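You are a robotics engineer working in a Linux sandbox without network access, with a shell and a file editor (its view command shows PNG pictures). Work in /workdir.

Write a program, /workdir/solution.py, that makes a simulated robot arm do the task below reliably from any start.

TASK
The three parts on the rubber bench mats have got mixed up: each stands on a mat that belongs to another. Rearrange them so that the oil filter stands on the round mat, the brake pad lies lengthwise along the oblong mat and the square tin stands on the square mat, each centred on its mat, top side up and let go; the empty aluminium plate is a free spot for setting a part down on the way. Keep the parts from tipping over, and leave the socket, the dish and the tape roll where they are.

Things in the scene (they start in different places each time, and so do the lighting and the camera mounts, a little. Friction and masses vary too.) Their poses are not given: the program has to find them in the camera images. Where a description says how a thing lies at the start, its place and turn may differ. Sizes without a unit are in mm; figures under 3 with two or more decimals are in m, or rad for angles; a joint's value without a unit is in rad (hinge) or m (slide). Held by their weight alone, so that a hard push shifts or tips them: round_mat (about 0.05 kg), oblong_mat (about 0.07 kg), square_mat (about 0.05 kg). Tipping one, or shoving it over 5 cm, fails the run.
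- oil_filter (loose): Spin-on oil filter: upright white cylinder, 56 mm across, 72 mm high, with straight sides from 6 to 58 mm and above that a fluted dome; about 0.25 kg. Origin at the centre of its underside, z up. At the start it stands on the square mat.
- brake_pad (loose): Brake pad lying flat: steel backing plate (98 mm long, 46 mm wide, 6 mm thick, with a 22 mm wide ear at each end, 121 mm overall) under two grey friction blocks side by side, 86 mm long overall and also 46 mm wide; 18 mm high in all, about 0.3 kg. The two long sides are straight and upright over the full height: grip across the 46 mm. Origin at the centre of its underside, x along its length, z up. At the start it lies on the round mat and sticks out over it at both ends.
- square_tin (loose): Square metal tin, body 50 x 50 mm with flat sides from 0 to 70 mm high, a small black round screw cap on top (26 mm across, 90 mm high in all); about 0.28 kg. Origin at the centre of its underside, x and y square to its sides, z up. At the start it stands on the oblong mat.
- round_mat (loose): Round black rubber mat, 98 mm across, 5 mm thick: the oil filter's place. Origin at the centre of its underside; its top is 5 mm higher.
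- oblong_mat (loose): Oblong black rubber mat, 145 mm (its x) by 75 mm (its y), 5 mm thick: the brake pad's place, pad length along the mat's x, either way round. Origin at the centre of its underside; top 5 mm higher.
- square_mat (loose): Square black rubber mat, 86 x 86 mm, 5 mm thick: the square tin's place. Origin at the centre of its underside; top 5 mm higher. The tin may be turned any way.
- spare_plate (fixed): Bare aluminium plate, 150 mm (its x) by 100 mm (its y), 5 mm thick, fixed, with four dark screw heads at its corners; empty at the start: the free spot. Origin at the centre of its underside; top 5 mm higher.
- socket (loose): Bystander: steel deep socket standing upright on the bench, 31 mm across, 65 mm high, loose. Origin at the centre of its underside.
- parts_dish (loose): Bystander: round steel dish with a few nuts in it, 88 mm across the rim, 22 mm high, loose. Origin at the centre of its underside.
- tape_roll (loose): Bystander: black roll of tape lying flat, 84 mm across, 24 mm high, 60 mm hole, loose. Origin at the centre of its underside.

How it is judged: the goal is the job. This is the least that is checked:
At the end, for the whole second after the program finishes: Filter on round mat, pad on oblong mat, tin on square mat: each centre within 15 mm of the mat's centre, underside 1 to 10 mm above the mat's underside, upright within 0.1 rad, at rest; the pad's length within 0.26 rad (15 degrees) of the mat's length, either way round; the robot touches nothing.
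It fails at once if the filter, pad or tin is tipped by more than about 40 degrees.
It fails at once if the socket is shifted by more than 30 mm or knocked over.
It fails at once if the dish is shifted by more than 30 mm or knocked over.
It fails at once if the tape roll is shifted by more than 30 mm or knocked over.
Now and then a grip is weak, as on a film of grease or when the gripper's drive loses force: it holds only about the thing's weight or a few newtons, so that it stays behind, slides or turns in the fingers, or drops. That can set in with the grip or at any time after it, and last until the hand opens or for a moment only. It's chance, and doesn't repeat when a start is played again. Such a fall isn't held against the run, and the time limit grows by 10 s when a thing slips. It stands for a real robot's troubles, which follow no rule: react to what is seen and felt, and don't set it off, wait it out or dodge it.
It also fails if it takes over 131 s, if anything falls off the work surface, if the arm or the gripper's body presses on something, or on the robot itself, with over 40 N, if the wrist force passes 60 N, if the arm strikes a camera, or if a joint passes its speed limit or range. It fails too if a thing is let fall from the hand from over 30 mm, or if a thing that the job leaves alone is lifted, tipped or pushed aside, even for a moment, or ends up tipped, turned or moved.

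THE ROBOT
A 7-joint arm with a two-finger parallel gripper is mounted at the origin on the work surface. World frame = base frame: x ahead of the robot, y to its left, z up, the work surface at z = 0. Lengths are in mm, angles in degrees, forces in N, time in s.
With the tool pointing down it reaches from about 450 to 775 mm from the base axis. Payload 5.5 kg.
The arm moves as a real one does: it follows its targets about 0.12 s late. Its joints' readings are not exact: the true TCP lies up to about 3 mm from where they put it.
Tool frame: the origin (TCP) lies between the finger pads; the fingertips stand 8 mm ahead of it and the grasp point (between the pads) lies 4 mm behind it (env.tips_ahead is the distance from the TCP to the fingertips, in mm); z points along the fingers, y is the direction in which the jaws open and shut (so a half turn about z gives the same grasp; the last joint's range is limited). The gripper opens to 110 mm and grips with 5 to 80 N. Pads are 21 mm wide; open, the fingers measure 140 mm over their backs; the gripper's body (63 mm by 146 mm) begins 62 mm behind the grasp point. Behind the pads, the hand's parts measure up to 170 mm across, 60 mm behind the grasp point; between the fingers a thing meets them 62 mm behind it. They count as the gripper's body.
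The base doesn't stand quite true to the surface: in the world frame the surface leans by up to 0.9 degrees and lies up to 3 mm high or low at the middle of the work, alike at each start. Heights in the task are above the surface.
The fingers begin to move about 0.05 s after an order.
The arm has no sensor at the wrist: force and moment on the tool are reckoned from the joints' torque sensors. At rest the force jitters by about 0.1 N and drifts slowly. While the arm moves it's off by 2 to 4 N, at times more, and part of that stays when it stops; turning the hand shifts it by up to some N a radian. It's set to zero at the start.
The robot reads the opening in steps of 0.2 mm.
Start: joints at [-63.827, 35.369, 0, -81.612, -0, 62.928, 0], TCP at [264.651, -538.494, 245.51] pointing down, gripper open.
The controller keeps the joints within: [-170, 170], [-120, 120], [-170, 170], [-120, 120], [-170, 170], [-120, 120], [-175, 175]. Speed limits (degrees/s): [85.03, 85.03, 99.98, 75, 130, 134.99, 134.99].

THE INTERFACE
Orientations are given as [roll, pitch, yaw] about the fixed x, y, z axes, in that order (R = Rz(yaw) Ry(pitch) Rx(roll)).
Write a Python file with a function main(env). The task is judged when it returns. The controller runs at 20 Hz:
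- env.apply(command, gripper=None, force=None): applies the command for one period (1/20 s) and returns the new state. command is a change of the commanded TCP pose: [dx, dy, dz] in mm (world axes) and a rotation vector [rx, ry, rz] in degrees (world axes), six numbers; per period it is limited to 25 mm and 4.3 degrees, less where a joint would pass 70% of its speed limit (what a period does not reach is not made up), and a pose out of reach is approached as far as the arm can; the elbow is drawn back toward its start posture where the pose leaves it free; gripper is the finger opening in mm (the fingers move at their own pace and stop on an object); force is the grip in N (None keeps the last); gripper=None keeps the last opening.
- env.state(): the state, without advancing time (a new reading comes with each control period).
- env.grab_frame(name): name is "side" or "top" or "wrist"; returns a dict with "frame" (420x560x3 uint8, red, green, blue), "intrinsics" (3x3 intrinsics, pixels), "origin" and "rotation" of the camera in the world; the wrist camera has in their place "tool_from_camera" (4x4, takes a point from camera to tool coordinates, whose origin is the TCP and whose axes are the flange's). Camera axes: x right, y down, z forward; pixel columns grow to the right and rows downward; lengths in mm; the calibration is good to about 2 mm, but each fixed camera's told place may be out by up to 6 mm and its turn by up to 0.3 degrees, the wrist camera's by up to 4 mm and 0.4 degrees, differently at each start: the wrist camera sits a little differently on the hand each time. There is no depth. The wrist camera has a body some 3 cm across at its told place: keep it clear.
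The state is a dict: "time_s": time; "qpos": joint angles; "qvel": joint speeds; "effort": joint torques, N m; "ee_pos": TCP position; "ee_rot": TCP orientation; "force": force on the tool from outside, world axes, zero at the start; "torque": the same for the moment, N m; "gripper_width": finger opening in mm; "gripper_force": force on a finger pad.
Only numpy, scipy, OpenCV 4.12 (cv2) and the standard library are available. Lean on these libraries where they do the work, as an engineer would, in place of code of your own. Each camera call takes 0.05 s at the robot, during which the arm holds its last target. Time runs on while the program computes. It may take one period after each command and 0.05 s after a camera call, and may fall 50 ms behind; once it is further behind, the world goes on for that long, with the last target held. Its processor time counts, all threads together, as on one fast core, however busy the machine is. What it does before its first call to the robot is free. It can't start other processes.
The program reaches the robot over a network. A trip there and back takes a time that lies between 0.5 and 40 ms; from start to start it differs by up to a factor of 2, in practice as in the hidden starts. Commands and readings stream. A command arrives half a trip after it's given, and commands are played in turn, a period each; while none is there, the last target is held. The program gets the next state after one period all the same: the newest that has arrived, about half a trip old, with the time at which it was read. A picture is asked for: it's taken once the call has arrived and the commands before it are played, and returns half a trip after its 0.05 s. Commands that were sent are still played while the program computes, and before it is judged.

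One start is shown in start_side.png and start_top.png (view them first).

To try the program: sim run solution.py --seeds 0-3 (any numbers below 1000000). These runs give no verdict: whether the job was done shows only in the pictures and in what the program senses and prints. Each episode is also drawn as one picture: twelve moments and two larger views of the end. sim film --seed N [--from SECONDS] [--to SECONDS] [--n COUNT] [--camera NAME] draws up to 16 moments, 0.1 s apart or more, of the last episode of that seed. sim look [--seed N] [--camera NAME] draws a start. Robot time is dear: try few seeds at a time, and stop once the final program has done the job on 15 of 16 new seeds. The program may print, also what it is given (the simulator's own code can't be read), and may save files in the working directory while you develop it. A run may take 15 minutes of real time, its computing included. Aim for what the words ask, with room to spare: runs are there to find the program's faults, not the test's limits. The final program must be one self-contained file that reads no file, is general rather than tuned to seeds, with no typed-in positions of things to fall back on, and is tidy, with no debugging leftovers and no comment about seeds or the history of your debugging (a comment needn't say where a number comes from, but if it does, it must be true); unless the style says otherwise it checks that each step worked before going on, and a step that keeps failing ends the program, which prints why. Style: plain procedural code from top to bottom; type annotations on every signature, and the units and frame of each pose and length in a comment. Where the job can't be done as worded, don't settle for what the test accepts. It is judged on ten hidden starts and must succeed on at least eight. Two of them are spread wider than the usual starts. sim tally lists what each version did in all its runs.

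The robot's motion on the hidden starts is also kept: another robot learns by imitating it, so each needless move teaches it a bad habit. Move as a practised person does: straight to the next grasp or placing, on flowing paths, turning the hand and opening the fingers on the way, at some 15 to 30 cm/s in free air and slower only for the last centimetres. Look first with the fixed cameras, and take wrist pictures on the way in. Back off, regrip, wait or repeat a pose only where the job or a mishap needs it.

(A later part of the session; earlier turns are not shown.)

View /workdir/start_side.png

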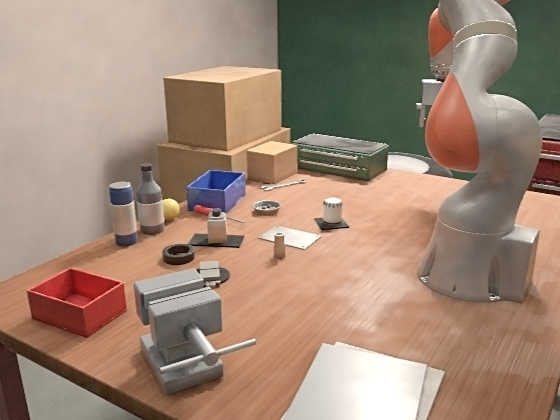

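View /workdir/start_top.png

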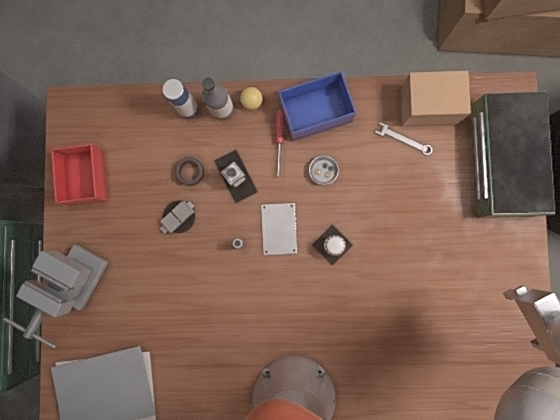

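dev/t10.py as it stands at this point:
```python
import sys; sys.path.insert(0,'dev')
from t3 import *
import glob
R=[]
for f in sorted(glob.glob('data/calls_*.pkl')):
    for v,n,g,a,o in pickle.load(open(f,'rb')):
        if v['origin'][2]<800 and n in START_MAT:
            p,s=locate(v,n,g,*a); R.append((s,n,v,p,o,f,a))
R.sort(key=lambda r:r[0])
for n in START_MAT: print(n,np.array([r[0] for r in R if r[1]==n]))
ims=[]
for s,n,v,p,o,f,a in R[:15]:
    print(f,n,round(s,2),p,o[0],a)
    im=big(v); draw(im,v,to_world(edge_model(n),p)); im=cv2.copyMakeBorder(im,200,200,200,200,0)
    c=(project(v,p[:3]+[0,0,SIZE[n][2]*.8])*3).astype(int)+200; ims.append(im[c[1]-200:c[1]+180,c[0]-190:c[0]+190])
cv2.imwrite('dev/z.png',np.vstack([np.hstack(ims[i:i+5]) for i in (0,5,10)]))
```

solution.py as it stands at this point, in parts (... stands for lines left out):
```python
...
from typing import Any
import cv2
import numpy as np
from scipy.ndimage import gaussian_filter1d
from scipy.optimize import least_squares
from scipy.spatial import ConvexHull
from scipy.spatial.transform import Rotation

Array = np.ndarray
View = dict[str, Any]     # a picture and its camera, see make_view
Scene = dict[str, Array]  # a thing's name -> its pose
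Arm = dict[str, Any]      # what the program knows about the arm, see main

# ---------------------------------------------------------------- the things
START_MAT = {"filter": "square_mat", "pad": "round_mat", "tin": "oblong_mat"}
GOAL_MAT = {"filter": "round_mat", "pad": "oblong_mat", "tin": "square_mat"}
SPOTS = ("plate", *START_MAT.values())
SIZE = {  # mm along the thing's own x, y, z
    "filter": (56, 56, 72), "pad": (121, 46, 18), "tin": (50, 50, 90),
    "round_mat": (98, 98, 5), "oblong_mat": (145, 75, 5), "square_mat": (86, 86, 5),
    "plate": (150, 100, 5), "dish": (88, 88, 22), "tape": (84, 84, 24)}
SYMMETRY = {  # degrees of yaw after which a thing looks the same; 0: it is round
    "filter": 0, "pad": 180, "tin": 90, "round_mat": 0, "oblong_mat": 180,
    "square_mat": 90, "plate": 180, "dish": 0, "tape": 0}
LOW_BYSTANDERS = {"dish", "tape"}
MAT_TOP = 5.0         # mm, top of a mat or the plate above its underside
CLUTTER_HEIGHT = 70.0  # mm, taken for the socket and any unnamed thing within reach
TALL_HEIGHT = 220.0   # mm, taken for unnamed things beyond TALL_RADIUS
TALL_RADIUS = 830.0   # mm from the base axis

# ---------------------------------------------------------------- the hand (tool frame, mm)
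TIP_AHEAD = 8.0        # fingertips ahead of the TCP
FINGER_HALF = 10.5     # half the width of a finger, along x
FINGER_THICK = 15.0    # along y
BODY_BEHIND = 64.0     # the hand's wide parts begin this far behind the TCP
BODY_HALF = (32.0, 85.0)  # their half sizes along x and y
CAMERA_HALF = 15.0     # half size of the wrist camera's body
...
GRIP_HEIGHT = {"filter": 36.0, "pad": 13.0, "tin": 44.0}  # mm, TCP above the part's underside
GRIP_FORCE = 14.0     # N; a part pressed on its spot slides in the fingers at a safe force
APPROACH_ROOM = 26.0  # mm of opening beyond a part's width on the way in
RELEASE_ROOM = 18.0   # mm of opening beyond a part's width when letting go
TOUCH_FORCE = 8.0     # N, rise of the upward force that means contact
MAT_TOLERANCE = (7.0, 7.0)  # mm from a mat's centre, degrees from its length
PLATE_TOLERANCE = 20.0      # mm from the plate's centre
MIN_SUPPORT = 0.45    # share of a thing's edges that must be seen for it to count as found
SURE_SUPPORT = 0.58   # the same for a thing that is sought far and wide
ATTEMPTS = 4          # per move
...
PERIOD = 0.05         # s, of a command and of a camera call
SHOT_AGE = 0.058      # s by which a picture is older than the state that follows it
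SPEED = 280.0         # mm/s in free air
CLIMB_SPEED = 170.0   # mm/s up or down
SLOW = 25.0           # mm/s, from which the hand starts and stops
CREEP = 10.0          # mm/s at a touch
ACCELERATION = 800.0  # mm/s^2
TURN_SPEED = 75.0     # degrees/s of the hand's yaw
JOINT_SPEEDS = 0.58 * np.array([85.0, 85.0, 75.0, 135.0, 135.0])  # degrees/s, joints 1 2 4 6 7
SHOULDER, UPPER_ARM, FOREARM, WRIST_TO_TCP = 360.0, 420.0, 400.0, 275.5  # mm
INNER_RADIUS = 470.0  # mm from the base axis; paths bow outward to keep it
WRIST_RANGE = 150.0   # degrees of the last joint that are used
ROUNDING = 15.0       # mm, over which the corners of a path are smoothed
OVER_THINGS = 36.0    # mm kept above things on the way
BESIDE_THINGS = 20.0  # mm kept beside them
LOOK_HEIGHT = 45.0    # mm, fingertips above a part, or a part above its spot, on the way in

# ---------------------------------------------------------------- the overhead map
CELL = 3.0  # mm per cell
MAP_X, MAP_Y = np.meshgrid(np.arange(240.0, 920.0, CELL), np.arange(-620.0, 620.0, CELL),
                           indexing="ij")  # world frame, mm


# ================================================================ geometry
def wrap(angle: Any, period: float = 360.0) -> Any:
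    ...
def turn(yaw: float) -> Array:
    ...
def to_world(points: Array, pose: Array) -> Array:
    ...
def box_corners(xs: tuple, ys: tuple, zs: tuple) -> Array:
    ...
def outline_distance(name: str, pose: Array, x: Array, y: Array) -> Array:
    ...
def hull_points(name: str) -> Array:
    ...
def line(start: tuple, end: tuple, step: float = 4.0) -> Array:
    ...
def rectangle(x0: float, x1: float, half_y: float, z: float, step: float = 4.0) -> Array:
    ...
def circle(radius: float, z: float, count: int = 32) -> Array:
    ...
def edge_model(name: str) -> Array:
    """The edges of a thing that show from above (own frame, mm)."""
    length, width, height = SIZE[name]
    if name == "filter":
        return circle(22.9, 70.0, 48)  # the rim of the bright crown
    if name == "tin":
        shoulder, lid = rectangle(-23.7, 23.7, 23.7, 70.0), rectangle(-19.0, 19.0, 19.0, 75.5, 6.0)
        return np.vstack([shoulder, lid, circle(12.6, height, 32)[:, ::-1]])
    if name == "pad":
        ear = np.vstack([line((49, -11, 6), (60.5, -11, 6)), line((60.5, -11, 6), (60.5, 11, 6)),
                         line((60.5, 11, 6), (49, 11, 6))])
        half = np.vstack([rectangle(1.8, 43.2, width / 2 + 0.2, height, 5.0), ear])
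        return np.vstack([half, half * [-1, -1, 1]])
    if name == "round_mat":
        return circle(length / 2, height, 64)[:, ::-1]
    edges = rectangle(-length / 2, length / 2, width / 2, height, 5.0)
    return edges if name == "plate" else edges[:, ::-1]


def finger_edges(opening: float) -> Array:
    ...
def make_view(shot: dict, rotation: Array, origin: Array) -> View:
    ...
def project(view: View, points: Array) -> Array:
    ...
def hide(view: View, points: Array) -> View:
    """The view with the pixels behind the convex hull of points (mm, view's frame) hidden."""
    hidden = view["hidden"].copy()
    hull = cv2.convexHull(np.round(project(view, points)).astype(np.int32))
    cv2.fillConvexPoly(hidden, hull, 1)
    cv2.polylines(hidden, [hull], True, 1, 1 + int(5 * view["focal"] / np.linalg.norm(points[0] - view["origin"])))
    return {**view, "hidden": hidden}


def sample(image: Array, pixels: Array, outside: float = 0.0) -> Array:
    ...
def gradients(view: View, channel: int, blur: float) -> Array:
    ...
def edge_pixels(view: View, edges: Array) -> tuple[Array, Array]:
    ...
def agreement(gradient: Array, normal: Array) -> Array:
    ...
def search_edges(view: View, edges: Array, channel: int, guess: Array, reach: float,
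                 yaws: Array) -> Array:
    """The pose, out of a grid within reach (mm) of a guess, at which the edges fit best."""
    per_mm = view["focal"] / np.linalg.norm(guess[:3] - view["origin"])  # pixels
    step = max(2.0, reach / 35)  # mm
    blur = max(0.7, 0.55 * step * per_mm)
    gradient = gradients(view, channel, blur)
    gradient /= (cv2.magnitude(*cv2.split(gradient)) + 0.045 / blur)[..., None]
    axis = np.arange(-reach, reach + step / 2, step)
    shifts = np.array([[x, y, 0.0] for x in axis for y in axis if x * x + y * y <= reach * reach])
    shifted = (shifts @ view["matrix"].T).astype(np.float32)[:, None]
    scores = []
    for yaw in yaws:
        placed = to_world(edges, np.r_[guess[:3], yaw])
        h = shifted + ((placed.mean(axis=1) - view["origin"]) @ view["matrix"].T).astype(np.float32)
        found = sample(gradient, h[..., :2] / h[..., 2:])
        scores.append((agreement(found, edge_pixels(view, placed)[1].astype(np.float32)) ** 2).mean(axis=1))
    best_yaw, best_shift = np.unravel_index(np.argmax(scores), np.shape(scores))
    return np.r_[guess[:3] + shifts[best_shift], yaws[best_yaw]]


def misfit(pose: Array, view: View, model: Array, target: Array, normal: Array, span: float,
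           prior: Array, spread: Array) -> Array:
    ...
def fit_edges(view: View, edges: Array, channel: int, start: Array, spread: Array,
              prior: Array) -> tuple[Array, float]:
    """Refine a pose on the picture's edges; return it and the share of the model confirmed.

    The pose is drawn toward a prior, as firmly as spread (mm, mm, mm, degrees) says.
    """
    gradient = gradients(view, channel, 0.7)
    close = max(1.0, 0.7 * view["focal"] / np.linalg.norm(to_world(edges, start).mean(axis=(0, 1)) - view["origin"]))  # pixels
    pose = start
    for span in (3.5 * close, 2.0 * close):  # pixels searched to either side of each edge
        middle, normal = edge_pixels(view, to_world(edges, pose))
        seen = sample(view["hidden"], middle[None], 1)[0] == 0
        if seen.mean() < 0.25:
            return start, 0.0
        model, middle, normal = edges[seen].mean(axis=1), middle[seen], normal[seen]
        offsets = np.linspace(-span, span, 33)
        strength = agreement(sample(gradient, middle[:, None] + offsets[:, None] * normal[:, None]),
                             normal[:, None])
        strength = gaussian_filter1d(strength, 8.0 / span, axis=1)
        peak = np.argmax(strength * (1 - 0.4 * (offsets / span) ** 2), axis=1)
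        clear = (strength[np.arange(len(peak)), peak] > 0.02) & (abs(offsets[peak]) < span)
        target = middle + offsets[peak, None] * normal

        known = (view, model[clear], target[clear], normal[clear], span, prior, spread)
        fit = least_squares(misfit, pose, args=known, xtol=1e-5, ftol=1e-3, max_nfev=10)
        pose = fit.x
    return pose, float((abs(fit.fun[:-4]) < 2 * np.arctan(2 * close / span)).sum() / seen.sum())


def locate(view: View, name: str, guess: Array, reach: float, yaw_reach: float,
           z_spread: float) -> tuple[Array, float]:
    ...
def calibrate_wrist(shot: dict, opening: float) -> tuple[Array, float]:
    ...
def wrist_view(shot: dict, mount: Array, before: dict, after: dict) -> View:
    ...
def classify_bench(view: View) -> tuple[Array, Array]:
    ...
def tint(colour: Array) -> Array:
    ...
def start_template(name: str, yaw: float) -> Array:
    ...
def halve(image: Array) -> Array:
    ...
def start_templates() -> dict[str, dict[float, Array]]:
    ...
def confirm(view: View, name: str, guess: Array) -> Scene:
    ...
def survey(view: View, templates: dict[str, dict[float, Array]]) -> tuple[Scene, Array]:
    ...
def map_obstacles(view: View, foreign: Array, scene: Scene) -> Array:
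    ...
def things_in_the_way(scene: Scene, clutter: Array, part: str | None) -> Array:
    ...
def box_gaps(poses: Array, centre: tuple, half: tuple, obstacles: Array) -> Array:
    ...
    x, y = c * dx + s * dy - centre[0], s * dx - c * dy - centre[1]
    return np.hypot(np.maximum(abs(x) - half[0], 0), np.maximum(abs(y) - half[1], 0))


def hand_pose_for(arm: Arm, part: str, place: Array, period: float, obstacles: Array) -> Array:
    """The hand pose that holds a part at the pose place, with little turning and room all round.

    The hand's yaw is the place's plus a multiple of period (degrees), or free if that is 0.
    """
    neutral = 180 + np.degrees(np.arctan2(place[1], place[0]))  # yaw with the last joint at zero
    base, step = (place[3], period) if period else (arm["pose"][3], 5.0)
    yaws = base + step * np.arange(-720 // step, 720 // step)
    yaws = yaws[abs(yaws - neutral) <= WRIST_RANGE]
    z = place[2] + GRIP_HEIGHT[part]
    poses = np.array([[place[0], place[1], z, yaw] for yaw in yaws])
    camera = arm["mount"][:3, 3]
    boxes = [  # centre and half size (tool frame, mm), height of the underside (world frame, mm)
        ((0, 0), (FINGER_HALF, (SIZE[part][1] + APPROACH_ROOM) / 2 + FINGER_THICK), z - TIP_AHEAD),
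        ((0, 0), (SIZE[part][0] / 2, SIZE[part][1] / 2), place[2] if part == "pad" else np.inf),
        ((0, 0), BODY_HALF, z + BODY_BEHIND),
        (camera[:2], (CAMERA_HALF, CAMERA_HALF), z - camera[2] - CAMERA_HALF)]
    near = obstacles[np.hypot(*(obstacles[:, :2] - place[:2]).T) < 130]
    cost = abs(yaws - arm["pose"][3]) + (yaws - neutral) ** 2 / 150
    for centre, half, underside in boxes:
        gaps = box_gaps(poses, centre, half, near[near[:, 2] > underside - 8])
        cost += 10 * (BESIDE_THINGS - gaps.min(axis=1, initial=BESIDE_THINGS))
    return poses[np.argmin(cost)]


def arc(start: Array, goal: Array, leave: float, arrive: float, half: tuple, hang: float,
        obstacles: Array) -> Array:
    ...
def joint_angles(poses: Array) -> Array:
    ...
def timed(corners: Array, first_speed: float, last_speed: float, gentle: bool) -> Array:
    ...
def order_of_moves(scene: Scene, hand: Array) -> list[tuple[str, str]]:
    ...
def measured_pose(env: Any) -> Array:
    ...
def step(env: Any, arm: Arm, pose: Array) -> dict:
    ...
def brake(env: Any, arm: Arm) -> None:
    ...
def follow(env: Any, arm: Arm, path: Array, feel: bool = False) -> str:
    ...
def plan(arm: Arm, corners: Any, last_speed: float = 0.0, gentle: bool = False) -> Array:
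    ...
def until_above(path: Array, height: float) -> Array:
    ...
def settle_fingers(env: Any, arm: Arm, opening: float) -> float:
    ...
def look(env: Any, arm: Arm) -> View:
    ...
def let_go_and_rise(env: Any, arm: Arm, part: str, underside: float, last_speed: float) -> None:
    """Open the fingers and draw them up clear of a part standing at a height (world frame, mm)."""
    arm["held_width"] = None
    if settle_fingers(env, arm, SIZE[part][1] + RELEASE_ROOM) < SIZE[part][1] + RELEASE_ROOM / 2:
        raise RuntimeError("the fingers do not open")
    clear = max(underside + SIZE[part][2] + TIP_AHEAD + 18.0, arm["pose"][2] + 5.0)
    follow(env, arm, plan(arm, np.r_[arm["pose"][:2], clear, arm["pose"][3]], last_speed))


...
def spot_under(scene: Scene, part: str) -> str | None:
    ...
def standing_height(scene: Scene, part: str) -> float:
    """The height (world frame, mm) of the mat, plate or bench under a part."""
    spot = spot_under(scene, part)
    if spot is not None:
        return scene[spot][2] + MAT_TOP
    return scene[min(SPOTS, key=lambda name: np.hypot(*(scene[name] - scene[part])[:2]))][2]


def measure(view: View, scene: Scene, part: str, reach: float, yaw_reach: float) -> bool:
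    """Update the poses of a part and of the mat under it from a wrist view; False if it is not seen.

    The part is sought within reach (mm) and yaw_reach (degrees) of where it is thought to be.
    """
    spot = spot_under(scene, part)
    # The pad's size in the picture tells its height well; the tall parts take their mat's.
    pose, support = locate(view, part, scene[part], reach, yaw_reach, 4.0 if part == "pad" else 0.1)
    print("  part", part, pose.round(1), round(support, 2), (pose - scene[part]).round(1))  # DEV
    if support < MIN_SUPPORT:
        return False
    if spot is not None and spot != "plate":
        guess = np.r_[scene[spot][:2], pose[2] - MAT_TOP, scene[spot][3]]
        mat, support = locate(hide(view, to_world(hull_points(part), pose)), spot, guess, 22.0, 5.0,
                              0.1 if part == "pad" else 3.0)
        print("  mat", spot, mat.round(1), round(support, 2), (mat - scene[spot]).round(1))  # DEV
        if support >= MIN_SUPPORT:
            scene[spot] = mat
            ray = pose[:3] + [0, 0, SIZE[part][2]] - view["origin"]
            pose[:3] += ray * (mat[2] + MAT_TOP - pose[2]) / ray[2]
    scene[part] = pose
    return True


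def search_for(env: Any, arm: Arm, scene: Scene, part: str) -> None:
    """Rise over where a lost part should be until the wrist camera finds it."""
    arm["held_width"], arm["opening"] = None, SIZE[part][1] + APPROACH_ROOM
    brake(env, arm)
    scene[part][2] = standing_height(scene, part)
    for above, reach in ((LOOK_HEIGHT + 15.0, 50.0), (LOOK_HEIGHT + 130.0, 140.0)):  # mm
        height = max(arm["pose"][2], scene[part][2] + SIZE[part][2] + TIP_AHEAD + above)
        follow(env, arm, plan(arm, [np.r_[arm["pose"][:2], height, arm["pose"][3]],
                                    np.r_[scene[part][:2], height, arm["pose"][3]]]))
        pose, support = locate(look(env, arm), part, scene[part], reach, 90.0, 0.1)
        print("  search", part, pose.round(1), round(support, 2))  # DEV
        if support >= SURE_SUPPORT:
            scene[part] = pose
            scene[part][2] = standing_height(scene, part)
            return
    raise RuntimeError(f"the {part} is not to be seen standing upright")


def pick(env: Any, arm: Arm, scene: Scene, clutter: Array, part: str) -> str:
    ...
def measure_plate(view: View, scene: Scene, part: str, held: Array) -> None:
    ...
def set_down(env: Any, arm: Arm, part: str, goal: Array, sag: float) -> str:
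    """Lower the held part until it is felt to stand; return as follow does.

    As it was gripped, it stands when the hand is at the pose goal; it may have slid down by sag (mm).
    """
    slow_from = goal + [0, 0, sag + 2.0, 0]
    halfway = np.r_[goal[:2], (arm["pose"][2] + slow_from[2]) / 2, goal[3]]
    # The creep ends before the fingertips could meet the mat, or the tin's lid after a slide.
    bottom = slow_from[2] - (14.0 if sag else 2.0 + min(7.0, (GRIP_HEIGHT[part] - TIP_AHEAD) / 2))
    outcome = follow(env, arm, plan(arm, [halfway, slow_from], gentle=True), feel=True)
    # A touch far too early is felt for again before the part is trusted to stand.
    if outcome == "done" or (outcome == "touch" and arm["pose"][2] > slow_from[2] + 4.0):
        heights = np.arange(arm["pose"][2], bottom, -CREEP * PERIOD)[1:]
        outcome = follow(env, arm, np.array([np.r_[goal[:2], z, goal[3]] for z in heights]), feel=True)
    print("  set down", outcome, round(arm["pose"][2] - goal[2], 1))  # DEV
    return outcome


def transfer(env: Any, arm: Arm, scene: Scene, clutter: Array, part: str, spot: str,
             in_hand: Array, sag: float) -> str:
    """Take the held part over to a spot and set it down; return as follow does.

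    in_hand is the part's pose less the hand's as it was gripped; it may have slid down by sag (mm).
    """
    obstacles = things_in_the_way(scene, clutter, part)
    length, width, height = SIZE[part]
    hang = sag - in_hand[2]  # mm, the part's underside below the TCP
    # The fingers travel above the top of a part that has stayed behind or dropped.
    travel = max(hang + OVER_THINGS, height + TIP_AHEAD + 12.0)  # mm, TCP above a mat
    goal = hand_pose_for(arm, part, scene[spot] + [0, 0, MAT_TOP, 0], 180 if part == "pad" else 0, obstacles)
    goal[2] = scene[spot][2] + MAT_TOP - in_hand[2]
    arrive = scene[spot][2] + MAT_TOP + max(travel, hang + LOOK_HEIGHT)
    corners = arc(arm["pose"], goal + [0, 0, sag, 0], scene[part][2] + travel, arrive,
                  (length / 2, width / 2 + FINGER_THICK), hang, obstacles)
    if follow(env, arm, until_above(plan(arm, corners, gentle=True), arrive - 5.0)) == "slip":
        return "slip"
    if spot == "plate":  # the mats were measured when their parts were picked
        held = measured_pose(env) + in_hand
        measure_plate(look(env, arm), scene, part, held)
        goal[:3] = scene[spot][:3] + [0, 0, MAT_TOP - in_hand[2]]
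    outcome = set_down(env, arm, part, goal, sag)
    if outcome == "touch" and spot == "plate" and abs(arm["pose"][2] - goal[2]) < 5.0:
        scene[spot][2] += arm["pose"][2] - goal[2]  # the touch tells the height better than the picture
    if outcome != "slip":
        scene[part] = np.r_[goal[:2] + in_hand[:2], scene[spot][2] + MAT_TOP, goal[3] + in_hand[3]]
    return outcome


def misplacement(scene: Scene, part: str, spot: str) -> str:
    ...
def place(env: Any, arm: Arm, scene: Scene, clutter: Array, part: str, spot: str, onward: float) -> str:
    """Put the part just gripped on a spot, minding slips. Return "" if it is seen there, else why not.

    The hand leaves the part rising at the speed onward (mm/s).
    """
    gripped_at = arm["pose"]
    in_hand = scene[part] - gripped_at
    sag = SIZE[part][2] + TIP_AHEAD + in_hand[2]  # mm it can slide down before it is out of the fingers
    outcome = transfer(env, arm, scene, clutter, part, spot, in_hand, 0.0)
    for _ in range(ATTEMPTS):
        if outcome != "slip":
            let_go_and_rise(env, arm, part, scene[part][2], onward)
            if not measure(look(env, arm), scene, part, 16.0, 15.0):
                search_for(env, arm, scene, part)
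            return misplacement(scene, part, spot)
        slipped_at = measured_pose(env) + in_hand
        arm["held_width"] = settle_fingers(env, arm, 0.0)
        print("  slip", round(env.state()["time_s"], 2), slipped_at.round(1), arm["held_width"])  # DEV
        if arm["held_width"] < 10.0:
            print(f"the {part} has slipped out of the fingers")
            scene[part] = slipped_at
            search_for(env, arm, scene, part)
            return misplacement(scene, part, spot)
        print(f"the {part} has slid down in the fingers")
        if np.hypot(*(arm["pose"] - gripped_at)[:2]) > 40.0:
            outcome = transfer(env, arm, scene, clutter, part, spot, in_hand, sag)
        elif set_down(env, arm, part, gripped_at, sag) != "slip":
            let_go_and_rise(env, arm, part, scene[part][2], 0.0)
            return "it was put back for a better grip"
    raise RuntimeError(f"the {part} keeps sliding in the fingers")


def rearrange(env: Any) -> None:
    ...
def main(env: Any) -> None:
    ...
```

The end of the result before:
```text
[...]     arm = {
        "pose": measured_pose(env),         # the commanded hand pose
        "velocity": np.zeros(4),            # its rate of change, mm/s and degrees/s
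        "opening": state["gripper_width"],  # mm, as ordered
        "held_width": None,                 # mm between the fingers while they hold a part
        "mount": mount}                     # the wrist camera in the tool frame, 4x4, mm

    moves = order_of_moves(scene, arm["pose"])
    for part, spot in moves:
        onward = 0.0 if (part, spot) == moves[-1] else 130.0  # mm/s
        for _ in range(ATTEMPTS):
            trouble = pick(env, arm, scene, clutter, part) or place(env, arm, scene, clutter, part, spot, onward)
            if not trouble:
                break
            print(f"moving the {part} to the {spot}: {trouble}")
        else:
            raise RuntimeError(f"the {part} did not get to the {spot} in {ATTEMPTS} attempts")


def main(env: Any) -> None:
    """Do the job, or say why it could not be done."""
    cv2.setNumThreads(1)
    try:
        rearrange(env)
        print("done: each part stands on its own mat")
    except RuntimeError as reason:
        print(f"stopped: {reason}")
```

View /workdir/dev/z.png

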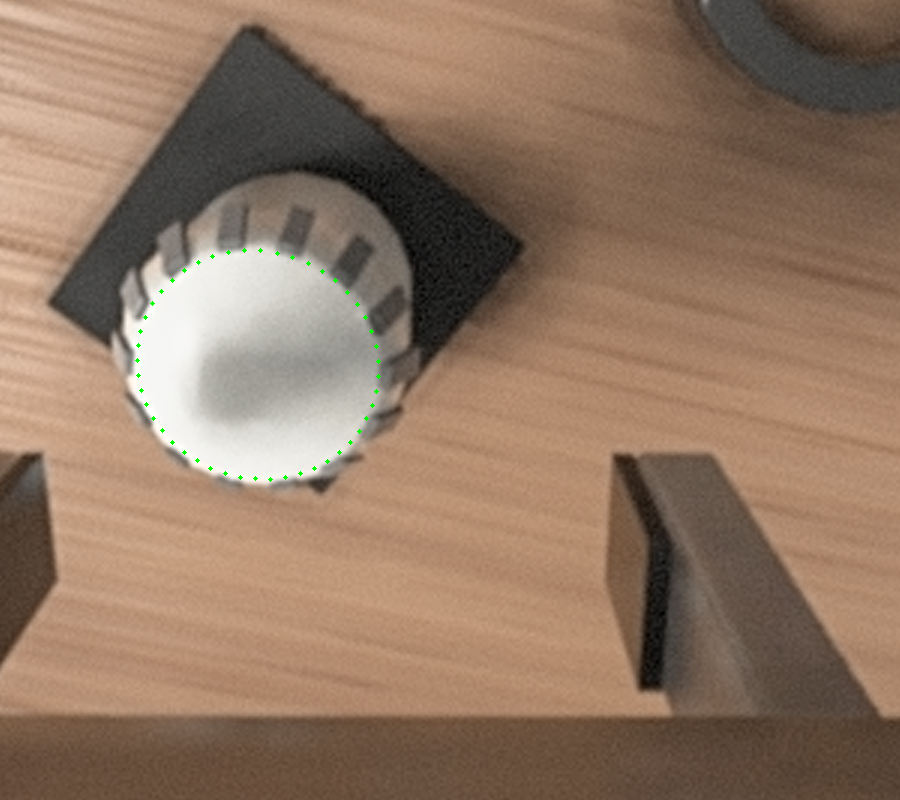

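```bash
cd /workdir; cp solution.py dev/solution_dev.py; python3 - <<'E'
s=open('solution.py').read()
s="\n".join(l for l in s.split("\n") if not l.endswith("# DEV"))
def rep(a,b):
    global s
    assert s.count(a)==1,(a,s.count(a)); s=s.replace(a,b)
rep("circle(22.9, 70.0, 48)","circle(23.2, 70.0, 48)")
rep("about the arm, see main","about the arm, see rearrange")
rep('''    close = max(1.0, 0.7 * view["focal"] / np.linalg.norm(to_world(edges, start).mean(axis=(0, 1)) - view["origin"]))  # pixels
''','''    close = max(1.0, 0.7 * pixels_per_mm(view, to_world(edges, start).mean(axis=(0, 1))))  # pixels
''')
rep('''    per_mm = view["focal"] / np.linalg.norm(guess[:3] - view["origin"])  # pixels
''','')
rep("blur = max(0.7, 0.55 * step * per_mm)","blur = max(0.7, 0.55 * step * pixels_per_mm(view, guess[:3]))  # pixels")
rep('''1 + int(5 * view["focal"] / np.linalg.norm(points[0] - view["origin"])))''','''1 + int(5 * pixels_per_mm(view, points[0])))''')
rep('''def hide(''','''def pixels_per_mm(view: View, point: Array) -> float:
    """The picture's scale at a point (mm, view's frame)."""
    return view["focal"] / np.linalg.norm(point - view["origin"])


def hide(''')
rep('''    return scene[min(SPOTS, key=lambda name: np.hypot(*(scene[name] - scene[part])[:2]))][2]
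''','''    nearest = np.argmin([np.hypot(*(scene[name] - scene[part])[:2]) for name in SPOTS])
    return scene[SPOTS[nearest]][2]
''')
rep('''    if spot is not None and spot != "plate":
''','''    if spot == "plate":  # grey on grey, the pad tends to look lower than it is
        pose[2] = max(pose[2], scene[spot][2] + MAT_TOP)
    elif spot is not None:
''')
rep('''            scene[spot] = mat
''','''            scene[spot] = mat
            # The part lies on the same line of sight, at the height of the mat.
''')
rep('''MAT_TOP = 5.0         # mm''','''MAT_TOP = 5.0          # mm''')
rep("TALL_HEIGHT = 220.0   #","TALL_HEIGHT = 220.0    #"); rep("TALL_RADIUS = 830.0   #","TALL_RADIUS = 830.0    #")
rep('''    """The edges of a thing that show from above (own frame, mm)."""''','''    """The edges of a thing as they show from above (own frame, mm)."""''')
rep('''    if outcome != "slip":
        scene[part] = np.r_[goal[:2] + in_hand[:2],''','''    if outcome != "slip":
        scene[part] = np.r_[goal[:2],''')
rep('''    bottom = slow_from[2] - (14.0 if sag else 2.0 + min(7.0, (GRIP_HEIGHT[part] - TIP_AHEAD) / 2))
''','''    depth = 14.0 if sag else 2.0 + min(7.0, (GRIP_HEIGHT[part] - TIP_AHEAD) / 2)  # mm
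''')
rep('np.arange(arm["pose"][2], bottom, -CREEP * PERIOD)[1:]','np.arange(arm["pose"][2], slow_from[2] - depth, -CREEP * PERIOD)[1:]')
rep('''LOOK_HEIGHT
    leave = arm["pose"][2] + (ROUNDING if arm["velocity"][2] > SLOW else 0.0)
''','''LOOK_HEIGHT  # mm, TCP height
    leave = arm["pose"][2] + (ROUNDING if arm["velocity"][2] > SLOW else 0.0)  # mm, TCP height
''')
rep("max(travel, hang + LOOK_HEIGHT)\n","max(travel, hang + LOOK_HEIGHT)  # mm, TCP height\n")
rep('''arm["pose"][2] + 5.0)
    follow''','''arm["pose"][2] + 5.0)  # mm, TCP height
    follow''')
open('solution.py','w').write(s)
E
python3 dev/t10.py | head -3; awk 'length>118{print FILENAME":"FNR": "length}' solution.py; sed -n 288,470p solution.py; python3 dev/t13.py | head -9
```

```text
filter [0.27 0.42 0.43 0.44 0.69 0.73 0.77 0.83 0.83 0.84 0.85 0.88 0.9  0.9  0.9  0.9  0.94 0.94 0.94 0.96]
pad [0.37 0.9  0.91 0.91 0.93 0.93 0.94 0.94 0.95 0.95 1.   1.   1.   1.   1.  ]
tin [0.64 0.69 0.74 0.75 0.75 0.76 0.77 0.78 0.82 0.83 0.84 0.85 0.88]
solution.py:348: 119
        known = (view, model[clear], target[clear], normal[clear], span, prior, spread)
        fit = least_squares(misfit, pose, args=known, xtol=1e-5, ftol=1e-3, max_nfev=10)
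        pose = fit.x
    return pose, float((abs(fit.fun[:-4]) < 2 * np.arctan(2 * close / span)).sum() / seen.sum())


def locate(view: View, name: str, guess: Array, reach: float, yaw_reach: float,
           z_spread: float) -> tuple[Array, float]:
    """A thing's pose in a view, and the share of its edges that confirm it.

    It is sought within reach (mm) and yaw_reach (degrees) of the guess; its height is
    taken to be known to about z_spread (mm).
    """
    edges = edge_model(name)
    channel = 0 if name.endswith("mat") else 2  # the wood is bright in red and dark in blue
    steps = int(min(yaw_reach, SYMMETRY[name] / 2) // 5)
    coarse = search_edges(view, edges, channel, guess, reach, guess[3] + 5.0 * np.arange(-steps, steps + 1))
    return fit_edges(view, edges, channel, coarse,
                     np.array([10.0, 10.0, z_spread, 10.0 if SYMMETRY[name] else 0.01]), coarse)


def calibrate_wrist(shot: dict, opening: float) -> tuple[Array, float]:
    """The wrist camera's 4x4 pose (tool frame, mm), its place corrected on the open fingers."""
    mount = np.array(shot["tool_from_camera"], float)
    view = make_view(shot, mount[:3, :3], mount[:3, 3])
    edges, told = finger_edges(opening), np.zeros(4)
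    seen = search_edges(view, edges, 0, told, 6.0, np.zeros(1))
    for _ in range(2):
        seen, support = fit_edges(view, edges, 0, seen, np.array([4.0, 4.0, 4.0, 0.4]), told)
    back = turn(-seen[3])
    mount[:3, :3], mount[:3, 3] = back @ mount[:3, :3], back @ (mount[:3, 3] - seen[:3])
    return mount, support


def wrist_view(shot: dict, mount: Array, before: dict, after: dict) -> View:
    """A wrist picture as a world-frame view with the hand hidden; the states bracket the call."""
    share = np.clip(1 - SHOT_AGE / max(after["time_s"] - before["time_s"], 1e-3), 0.0, 1.0)
    tcp = (1 - share) * np.asarray(before["ee_pos"]) + share * np.asarray(after["ee_pos"])
    tool = Rotation.from_euler("xyz", [before["ee_rot"], after["ee_rot"]], degrees=True)
    tool = tool.mean([1 - share, share]).as_matrix()
    view = make_view(shot, tool @ mount[:3, :3], tcp + tool @ mount[:3, 3])
    y = after["gripper_width"] / 2
    boxes = [box_corners((-FINGER_HALF, FINGER_HALF), (s * y, s * (y + FINGER_THICK)), (-BODY_BEHIND, TIP_AHEAD))
             for s in (-1, 1)]
    boxes.append(box_corners((-19, 32), (-BODY_HALF[1], BODY_HALF[1]), (-BODY_BEHIND - 10, -BODY_BEHIND)))
    for box in boxes:
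        view = hide(view, tcp + box @ tool.T)
    return view


# ================================================================ the overhead survey
def classify_bench(view: View) -> tuple[Array, Array]:
    """How much each map cell looks like wood, dark or light; and where it is neither wood nor shadow."""
    colour = sample(view["image"], project(view, np.dstack([MAP_X, MAP_Y, np.full_like(MAP_X, MAT_TOP)])))
    colour = cv2.GaussianBlur(colour.astype(np.float32), (0, 0), 0.6)
    small = cv2.resize(colour, None, fx=0.25, fy=0.25, interpolation=cv2.INTER_AREA)
    woody = (np.linalg.norm(tint(small) - np.median(tint(small), axis=(0, 1)), axis=2) < 0.04)[..., None]
    woody = woody.astype(np.float32) + np.float32(1e-4)
    wood = cv2.GaussianBlur(small * woody, (0, 0), 5) / cv2.GaussianBlur(woody, (0, 0), 5)[..., None]
    wood = cv2.resize(wood, colour.shape[1::-1])
    off_tint = np.linalg.norm(tint(colour) - tint(wood), axis=2) / np.maximum(np.linalg.norm(tint(wood), axis=2), 0.06)
    brightness = colour.sum(axis=2) / (wood.sum(axis=2) + 1)
    foreign = np.clip((off_tint + 1.5 * np.clip(0.65 - brightness, 0, 1) - 0.25) / 0.2, 0, 1)
    dark = np.clip((0.78 - colour[..., 0] / (wood[..., 0] + 1)) / 0.15, 0, 1)
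    classes = np.dstack([(1 - foreign) * (1 - dark), dark, foreign * (1 - dark)])
    return classes.astype(np.float32), foreign > 0.5


def tint(colour: Array) -> Array:
    """Red less green and green less blue, as shares of the brightness."""
    return (colour[..., :2] - colour[..., 1:]) / (colour.sum(axis=2, keepdims=True) + 30)


def start_template(name: str, yaw: float) -> Array:
    """Weights on the bench classes around a thing at the start; a perfect match sums to 1.

    A mat is drawn with its part on it; for the round mat, yaw (degrees) is the pad's.
    """
    x, y = np.meshgrid(*[np.arange(-34, 34) * CELL + CELL / 2] * 2, indexing="ij")  # mm
    pose, radius = np.array([0.0, 0.0, 0.0, yaw]), np.hypot(x, y)
    edge, pad = outline_distance(name, pose, x, y), outline_distance("pad", pose, x, y)
    wood, dark, light, foreign = np.eye(3)[0], np.eye(3)[1], np.eye(3)[2], np.array([0.0, 1.0, 1.0])
    regions = {
        "round_mat": [((edge < -1) & (pad > 4), dark), ((pad < -2) & (radius < 45), light)],
        "oblong_mat": [(edge < 0, dark)],
        "square_mat": [((edge < 0) & (radius > 35), dark), (radius < 20, light)],
        "plate": [(edge < 0, light)],
        "dish": [(edge < -2, light)],
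        "tape": [(radius < 24, wood)]}[name]
    around = (edge > 2) & (edge < 12) & ((pad > 2) | (name != "round_mat"))
    regions += [(around, wood), ((edge < 0) & (edge > -9), foreign)]
    weights = sum(mask[..., None] * kind / mask.sum() for mask, kind in regions) / len(regions)
    return halve(weights.astype(np.float32)) * 4


def halve(image: Array) -> Array:
    """An image at half the resolution."""
    return cv2.resize(image, None, fx=0.5, fy=0.5, interpolation=cv2.INTER_AREA)


def start_templates() -> dict[str, dict[float, Array]]:
    """Templates by thing and yaw (degrees), in the order in which the things are sought."""
    periods = {"plate": 180, "dish": 15, "oblong_mat": 180, "round_mat": 180, "square_mat": 90, "tape": 15}
    return {name: {float(yaw): start_template(name, yaw) for yaw in range(0, period, 15)}
            for name, period in periods.items()}


def confirm(view: View, name: str, guess: Array) -> Scene:
    """The poses of a thing and of the part on it if its outline shows near a guess, else nothing."""
    found: Scene = {}
    pose, support = locate(view, name, guess, 32.0 if name == "oblong_mat" else 12.0, 10.0, 0.1)
    for part in (part for part, mat in START_MAT.items() if mat == name):
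        reach = SIZE[name][0] / 2 - 15.0  # mm; a part need not start in the middle of its mat
        found[part], _ = locate(view, part, pose + [0, 0, MAT_TOP, 0], reach,
                                15.0 if part == "pad" else 45.0, 0.1)
        pose, support = locate(hide(view, to_world(hull_points(part), found[part])), name, pose, 8.0, 5.0, 0.1)
    return {**found, name: pose} if support >= 0.62 else {}


def survey(view: View, templates: dict[str, dict[float, Array]]) -> tuple[Scene, Array]:
    """The poses of the mats, the plate and the parts, and the other things as obstacles.

    The obstacles are rows [x, y, height] (world frame, mm).
    """
    classes, foreign = classify_bench(view)
    small = halve(classes[:len(classes) // 2 * 2, :classes.shape[1] // 2 * 2])
    scene: Scene = {}
    for name, by_yaw in templates.items():
        scores = np.array([cv2.matchTemplate(small, t, cv2.TM_CCORR) for t in by_yaw.values()])
        x = MAP_X[0, 0] + CELL * (33.5 + 2 * np.arange(scores.shape[1]))[:, None]  # mm, template centres
        y = MAP_Y[0, 0] + CELL * (33.5 + 2 * np.arange(scores.shape[2]))[None]
        scores[:, np.hypot(x, y) > TALL_RADIUS] = 0
        for other, pose in scene.items():
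            scores[:, outline_distance(other, pose, x, y) < 25] = 0
        while name not in scene and scores.max() >= (0.8 if name in LOW_BYSTANDERS else 0.55):
            k, i, j = np.unravel_index(scores.argmax(), scores.shape)
            guess = np.array([x[i, 0], y[0, j], 0.0, list(by_yaw)[k]])
            scene.update({name: guess} if name in LOW_BYSTANDERS else confirm(view, name, guess))
            scores[:, np.hypot(x - guess[0], y - guess[1]) < 20] = 0
        if name in SPOTS and name not in scene:  # a bystander that is missed counts as clutter
            raise RuntimeError(f"the overhead camera does not show the {name}")
    return scene, map_obstacles(view, foreign, scene)


def map_obstacles(view: View, foreign: Array, scene: Scene) -> Array:
    """Rows [x, y, height] (world frame, mm) for the foreign map cells that are no spot or part."""
    for part in START_MAT:
        view = hide(view, to_world(hull_points(part), scene[part]))
    behind_part = sample(view["hidden"], project(view, np.dstack([MAP_X, MAP_Y, np.full_like(MAP_X, MAT_TOP)])))
    foreign = foreign & (behind_part == 0)
    for name in SPOTS:
        foreign &= outline_distance(name, scene[name], MAP_X, MAP_Y) > 5
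    for name in scene.keys() & LOW_BYSTANDERS:
        foreign |= outline_distance(name, scene[name], MAP_X, MAP_Y) < 0
    foreign = cv2.morphologyEx(foreign.astype(np.uint8), cv2.MORPH_OPEN, np.ones((3, 3), np.uint8))
    x, y = (grid[::2, ::2][foreign[::2, ::2] > 0] for grid in (MAP_X, MAP_Y))
    height = np.where(np.hypot(x, y) > TALL_RADIUS, TALL_HEIGHT, CLUTTER_HEIGHT)
    for name in scene.keys() & LOW_BYSTANDERS:
        height[outline_distance(name, scene[name], x, y) < 14] = SIZE[name][2]
    return np.column_stack([x, y, height])


# ================================================================ planning
def things_in_the_way(scene: Scene, clutter: Array, part: str | None) -> Array:
    """Obstacle rows [x, y, height] (world frame, mm): the clutter and all parts but the one named."""
    rows = [clutter]
    for other in START_MAT.keys() - {part}:
        points = to_world(hull_points(other), scene[other])
        points[:, 2] = scene[other][2] + SIZE[other][2]
        rows.append(points)
    return np.vstack(rows)


def box_gaps(poses: Array, centre: tuple, half: tuple, obstacles: Array) -> Array:
    """Level distances (mm), poses by obstacles, to a box given by x, y in the tool frame (mm)."""
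    dx, dy = obstacles[:, 0] - poses[:, :1], obstacles[:, 1] - poses[:, 1:2]
    c, s = np.cos(np.radians(poses[:, 3:])), np.sin(np.radians(poses[:, 3:]))
    x, y = c * dx + s * dy - centre[0], s * dx - c * dy - centre[1]
    return np.hypot(np.maximum(abs(x) - half[0], 0), np.maximum(abs(y) - half[1], 0))


def hand_pose_for(arm: Arm, part: str, place: Array, period: float, obstacles: Array) -> Array:
    """The hand pose that holds a part at the pose place, with little turning and room all round.
dist [130.05 177.42 272.73]
T [22.85 25.43 28.5 ]
jspeed [0.39 0.57 0.58]
q7 [ 29.08  73.18 131.96]
q4 [ 83.86 109.66 122.01]
q6 [62.93 62.97 69.46]
turn [ 45.44 149.57 365.84]
zmax [148.46 156.23 186.8 ]
3.7494066617418014
```

```bash
cd /workdir; python3 - <<'E'
s=open('solution.py').read()
def rep(a,b):
    global s
    assert s.count(a)==1,(a,s.count(a)); s=s.replace(a,b)
a=s.index("def hand_pose_for"); b=s.index("def arc(")
import re
blk=s[a:b].replace("at the pose place,","at the pose where,").replace("is the place's plus","is the part's plus").replace("place: Array","where: Array").replace("place[","where[").replace("base, step =","base, stride =").replace("base + step * np.arange(-720 // step, 720 // step)","base + stride * np.arange(-720 // stride, 720 // stride)")
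s=s[:a]+blk+s[b:]
rep('''    off_tint = np.linalg.norm(tint(colour) - tint(wood), axis=2) / np.maximum(np.linalg.norm(tint(wood), axis=2), 0.06)
''','''    wood_tint = tint(wood)
    off_tint = np.linalg.norm(tint(colour) - wood_tint, axis=2) / np.linalg.norm(wood_tint, axis=2).clip(0.06)
''')
open('solution.py','w').write(s)
E
grep -n "DEV\|lambda\|seed" solution.py; sed -n '/^def hand_pose_for/,/^def arc/p' solution.py; sim run solution.py --seeds 1000-1003
```

```text
def hand_pose_for(arm: Arm, part: str, where: Array, period: float, obstacles: Array) -> Array:
    """The hand pose that holds a part at the pose where, with little turning and room all round.

    The hand's yaw is the part's plus a multiple of period (degrees), or free if that is 0.
    """
    neutral = 180 + np.degrees(np.arctan2(where[1], where[0]))  # yaw with the last joint at zero
    base, stride = (where[3], period) if period else (arm["pose"][3], 5.0)
    yaws = base + stride * np.arange(-720 // stride, 720 // stride)
    yaws = yaws[abs(yaws - neutral) <= WRIST_RANGE]
    z = where[2] + GRIP_HEIGHT[part]
    poses = np.array([[where[0], where[1], z, yaw] for yaw in yaws])
    camera = arm["mount"][:3, 3]
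    boxes = [  # centre and half size (tool frame, mm), height of the underside (world frame, mm)
        ((0, 0), (FINGER_HALF, (SIZE[part][1] + APPROACH_ROOM) / 2 + FINGER_THICK), z - TIP_AHEAD),
        ((0, 0), (SIZE[part][0] / 2, SIZE[part][1] / 2), where[2] if part == "pad" else np.inf),
        ((0, 0), BODY_HALF, z + BODY_BEHIND),
        (camera[:2], (CAMERA_HALF, CAMERA_HALF), z - camera[2] - CAMERA_HALF)]
    near = obstacles[np.hypot(*(obstacles[:, :2] - where[:2]).T) < 130]
    cost = abs(yaws - arm["pose"][3]) + (yaws - neutral) ** 2 / 150
    for centre, half, underside in boxes:
        gaps = box_gaps(poses, centre, half, near[near[:, 2] > underside - 8])
        cost += 10 * (BESIDE_THINGS - gaps.min(axis=1, initial=BESIDE_THINGS))
    return poses[np.argmin(cost)]


def arc(start: Array, goal: Array, leave: float, arrive: float, half: tuple, hang: float,
seed 1000: ran (28.97 s, 0.35 s of it while the program computed)
  peaks (forces smoothed over 0.04 s; joint_speed as a share of its limit): {'wrist_N': 23.59, 'joint_speed': 0.56}
  printed:
    the tin stands 0.9 mm from the centre of the plate
    the pad stands 1.4 mm from the centre of the oblong_mat, 0.1 degrees askew
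    the filter stands 1.1 mm from the centre of the round_mat
    the tin stands 1.4 mm from the centre of the square_mat
    done: each part stands on its own mat
seed 1001: ran (30.36 s, 0.33 s of it while the program computed)
  peaks (forces smoothed over 0.04 s; joint_speed as a share of its limit): {'wrist_N': 25.33, 'joint_speed': 0.52}
  printed:
    the pad stands 0.6 mm from the centre of the plate
    the filter has slipped out of the fingers
    moving the filter to the round_mat: it is 187.4 mm from the centre of the round_mat
    the filter stands 0.8 mm from the centre of the round_mat
    the tin stands 0.6 mm from the centre of the square_mat
    the pad stands 0.6 mm from the centre of the oblong_mat, 0.0 degrees askew
    done: each part stands on its own mat
seed 1002: ran (26.05 s, 0.33 s of it while the program computed)
  peaks (forces smoothed over 0.04 s; joint_speed as a share of its limit): {'wrist_N': 24.56, 'joint_speed': 0.57}
  printed:
    the pad stands 2.4 mm from the centre of the plate
    the filter stands 2.8 mm from the centre of the round_mat
    the tin stands 2.2 mm from the centre of the square_mat
    the pad stands 0.9 mm from the centre of the oblong_mat, 0.6 degrees askew
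    done: each part stands on its own mat
seed 1003: ran (28.48 s, 0.52 s of it while the program computed)
  peaks (forces smoothed over 0.04 s; joint_speed as a share of its limit): {'wrist_N': 23.2, 'joint_speed': 0.52}
  printed:
    the tin stands 0.3 mm from the centre of the plate
    the pad has slipped out of the fingers
    moving the pad to the oblong_mat: it is 219.7 mm from the centre of the oblong_mat, 42.4 degrees askew
    the pad stands 0.3 mm from the centre of the oblong_mat, 0.0 degrees askew
    the filter stands 0.8 mm from the centre of the round_mat
    the tin stands 1.5 mm from the centre of the square_mat
    done: each part stands on its own mat
seed 1000 drawn, picture: /workdir/pics/film_23_1000.png
seed 1001 drawn, picture: /workdir/pics/film_23_1001.png
seed 1002 drawn, picture: /workdir/pics/film_23_1002.png
seed 1003 drawn, picture: /workdir/pics/film_23_1003.png
4 run
```

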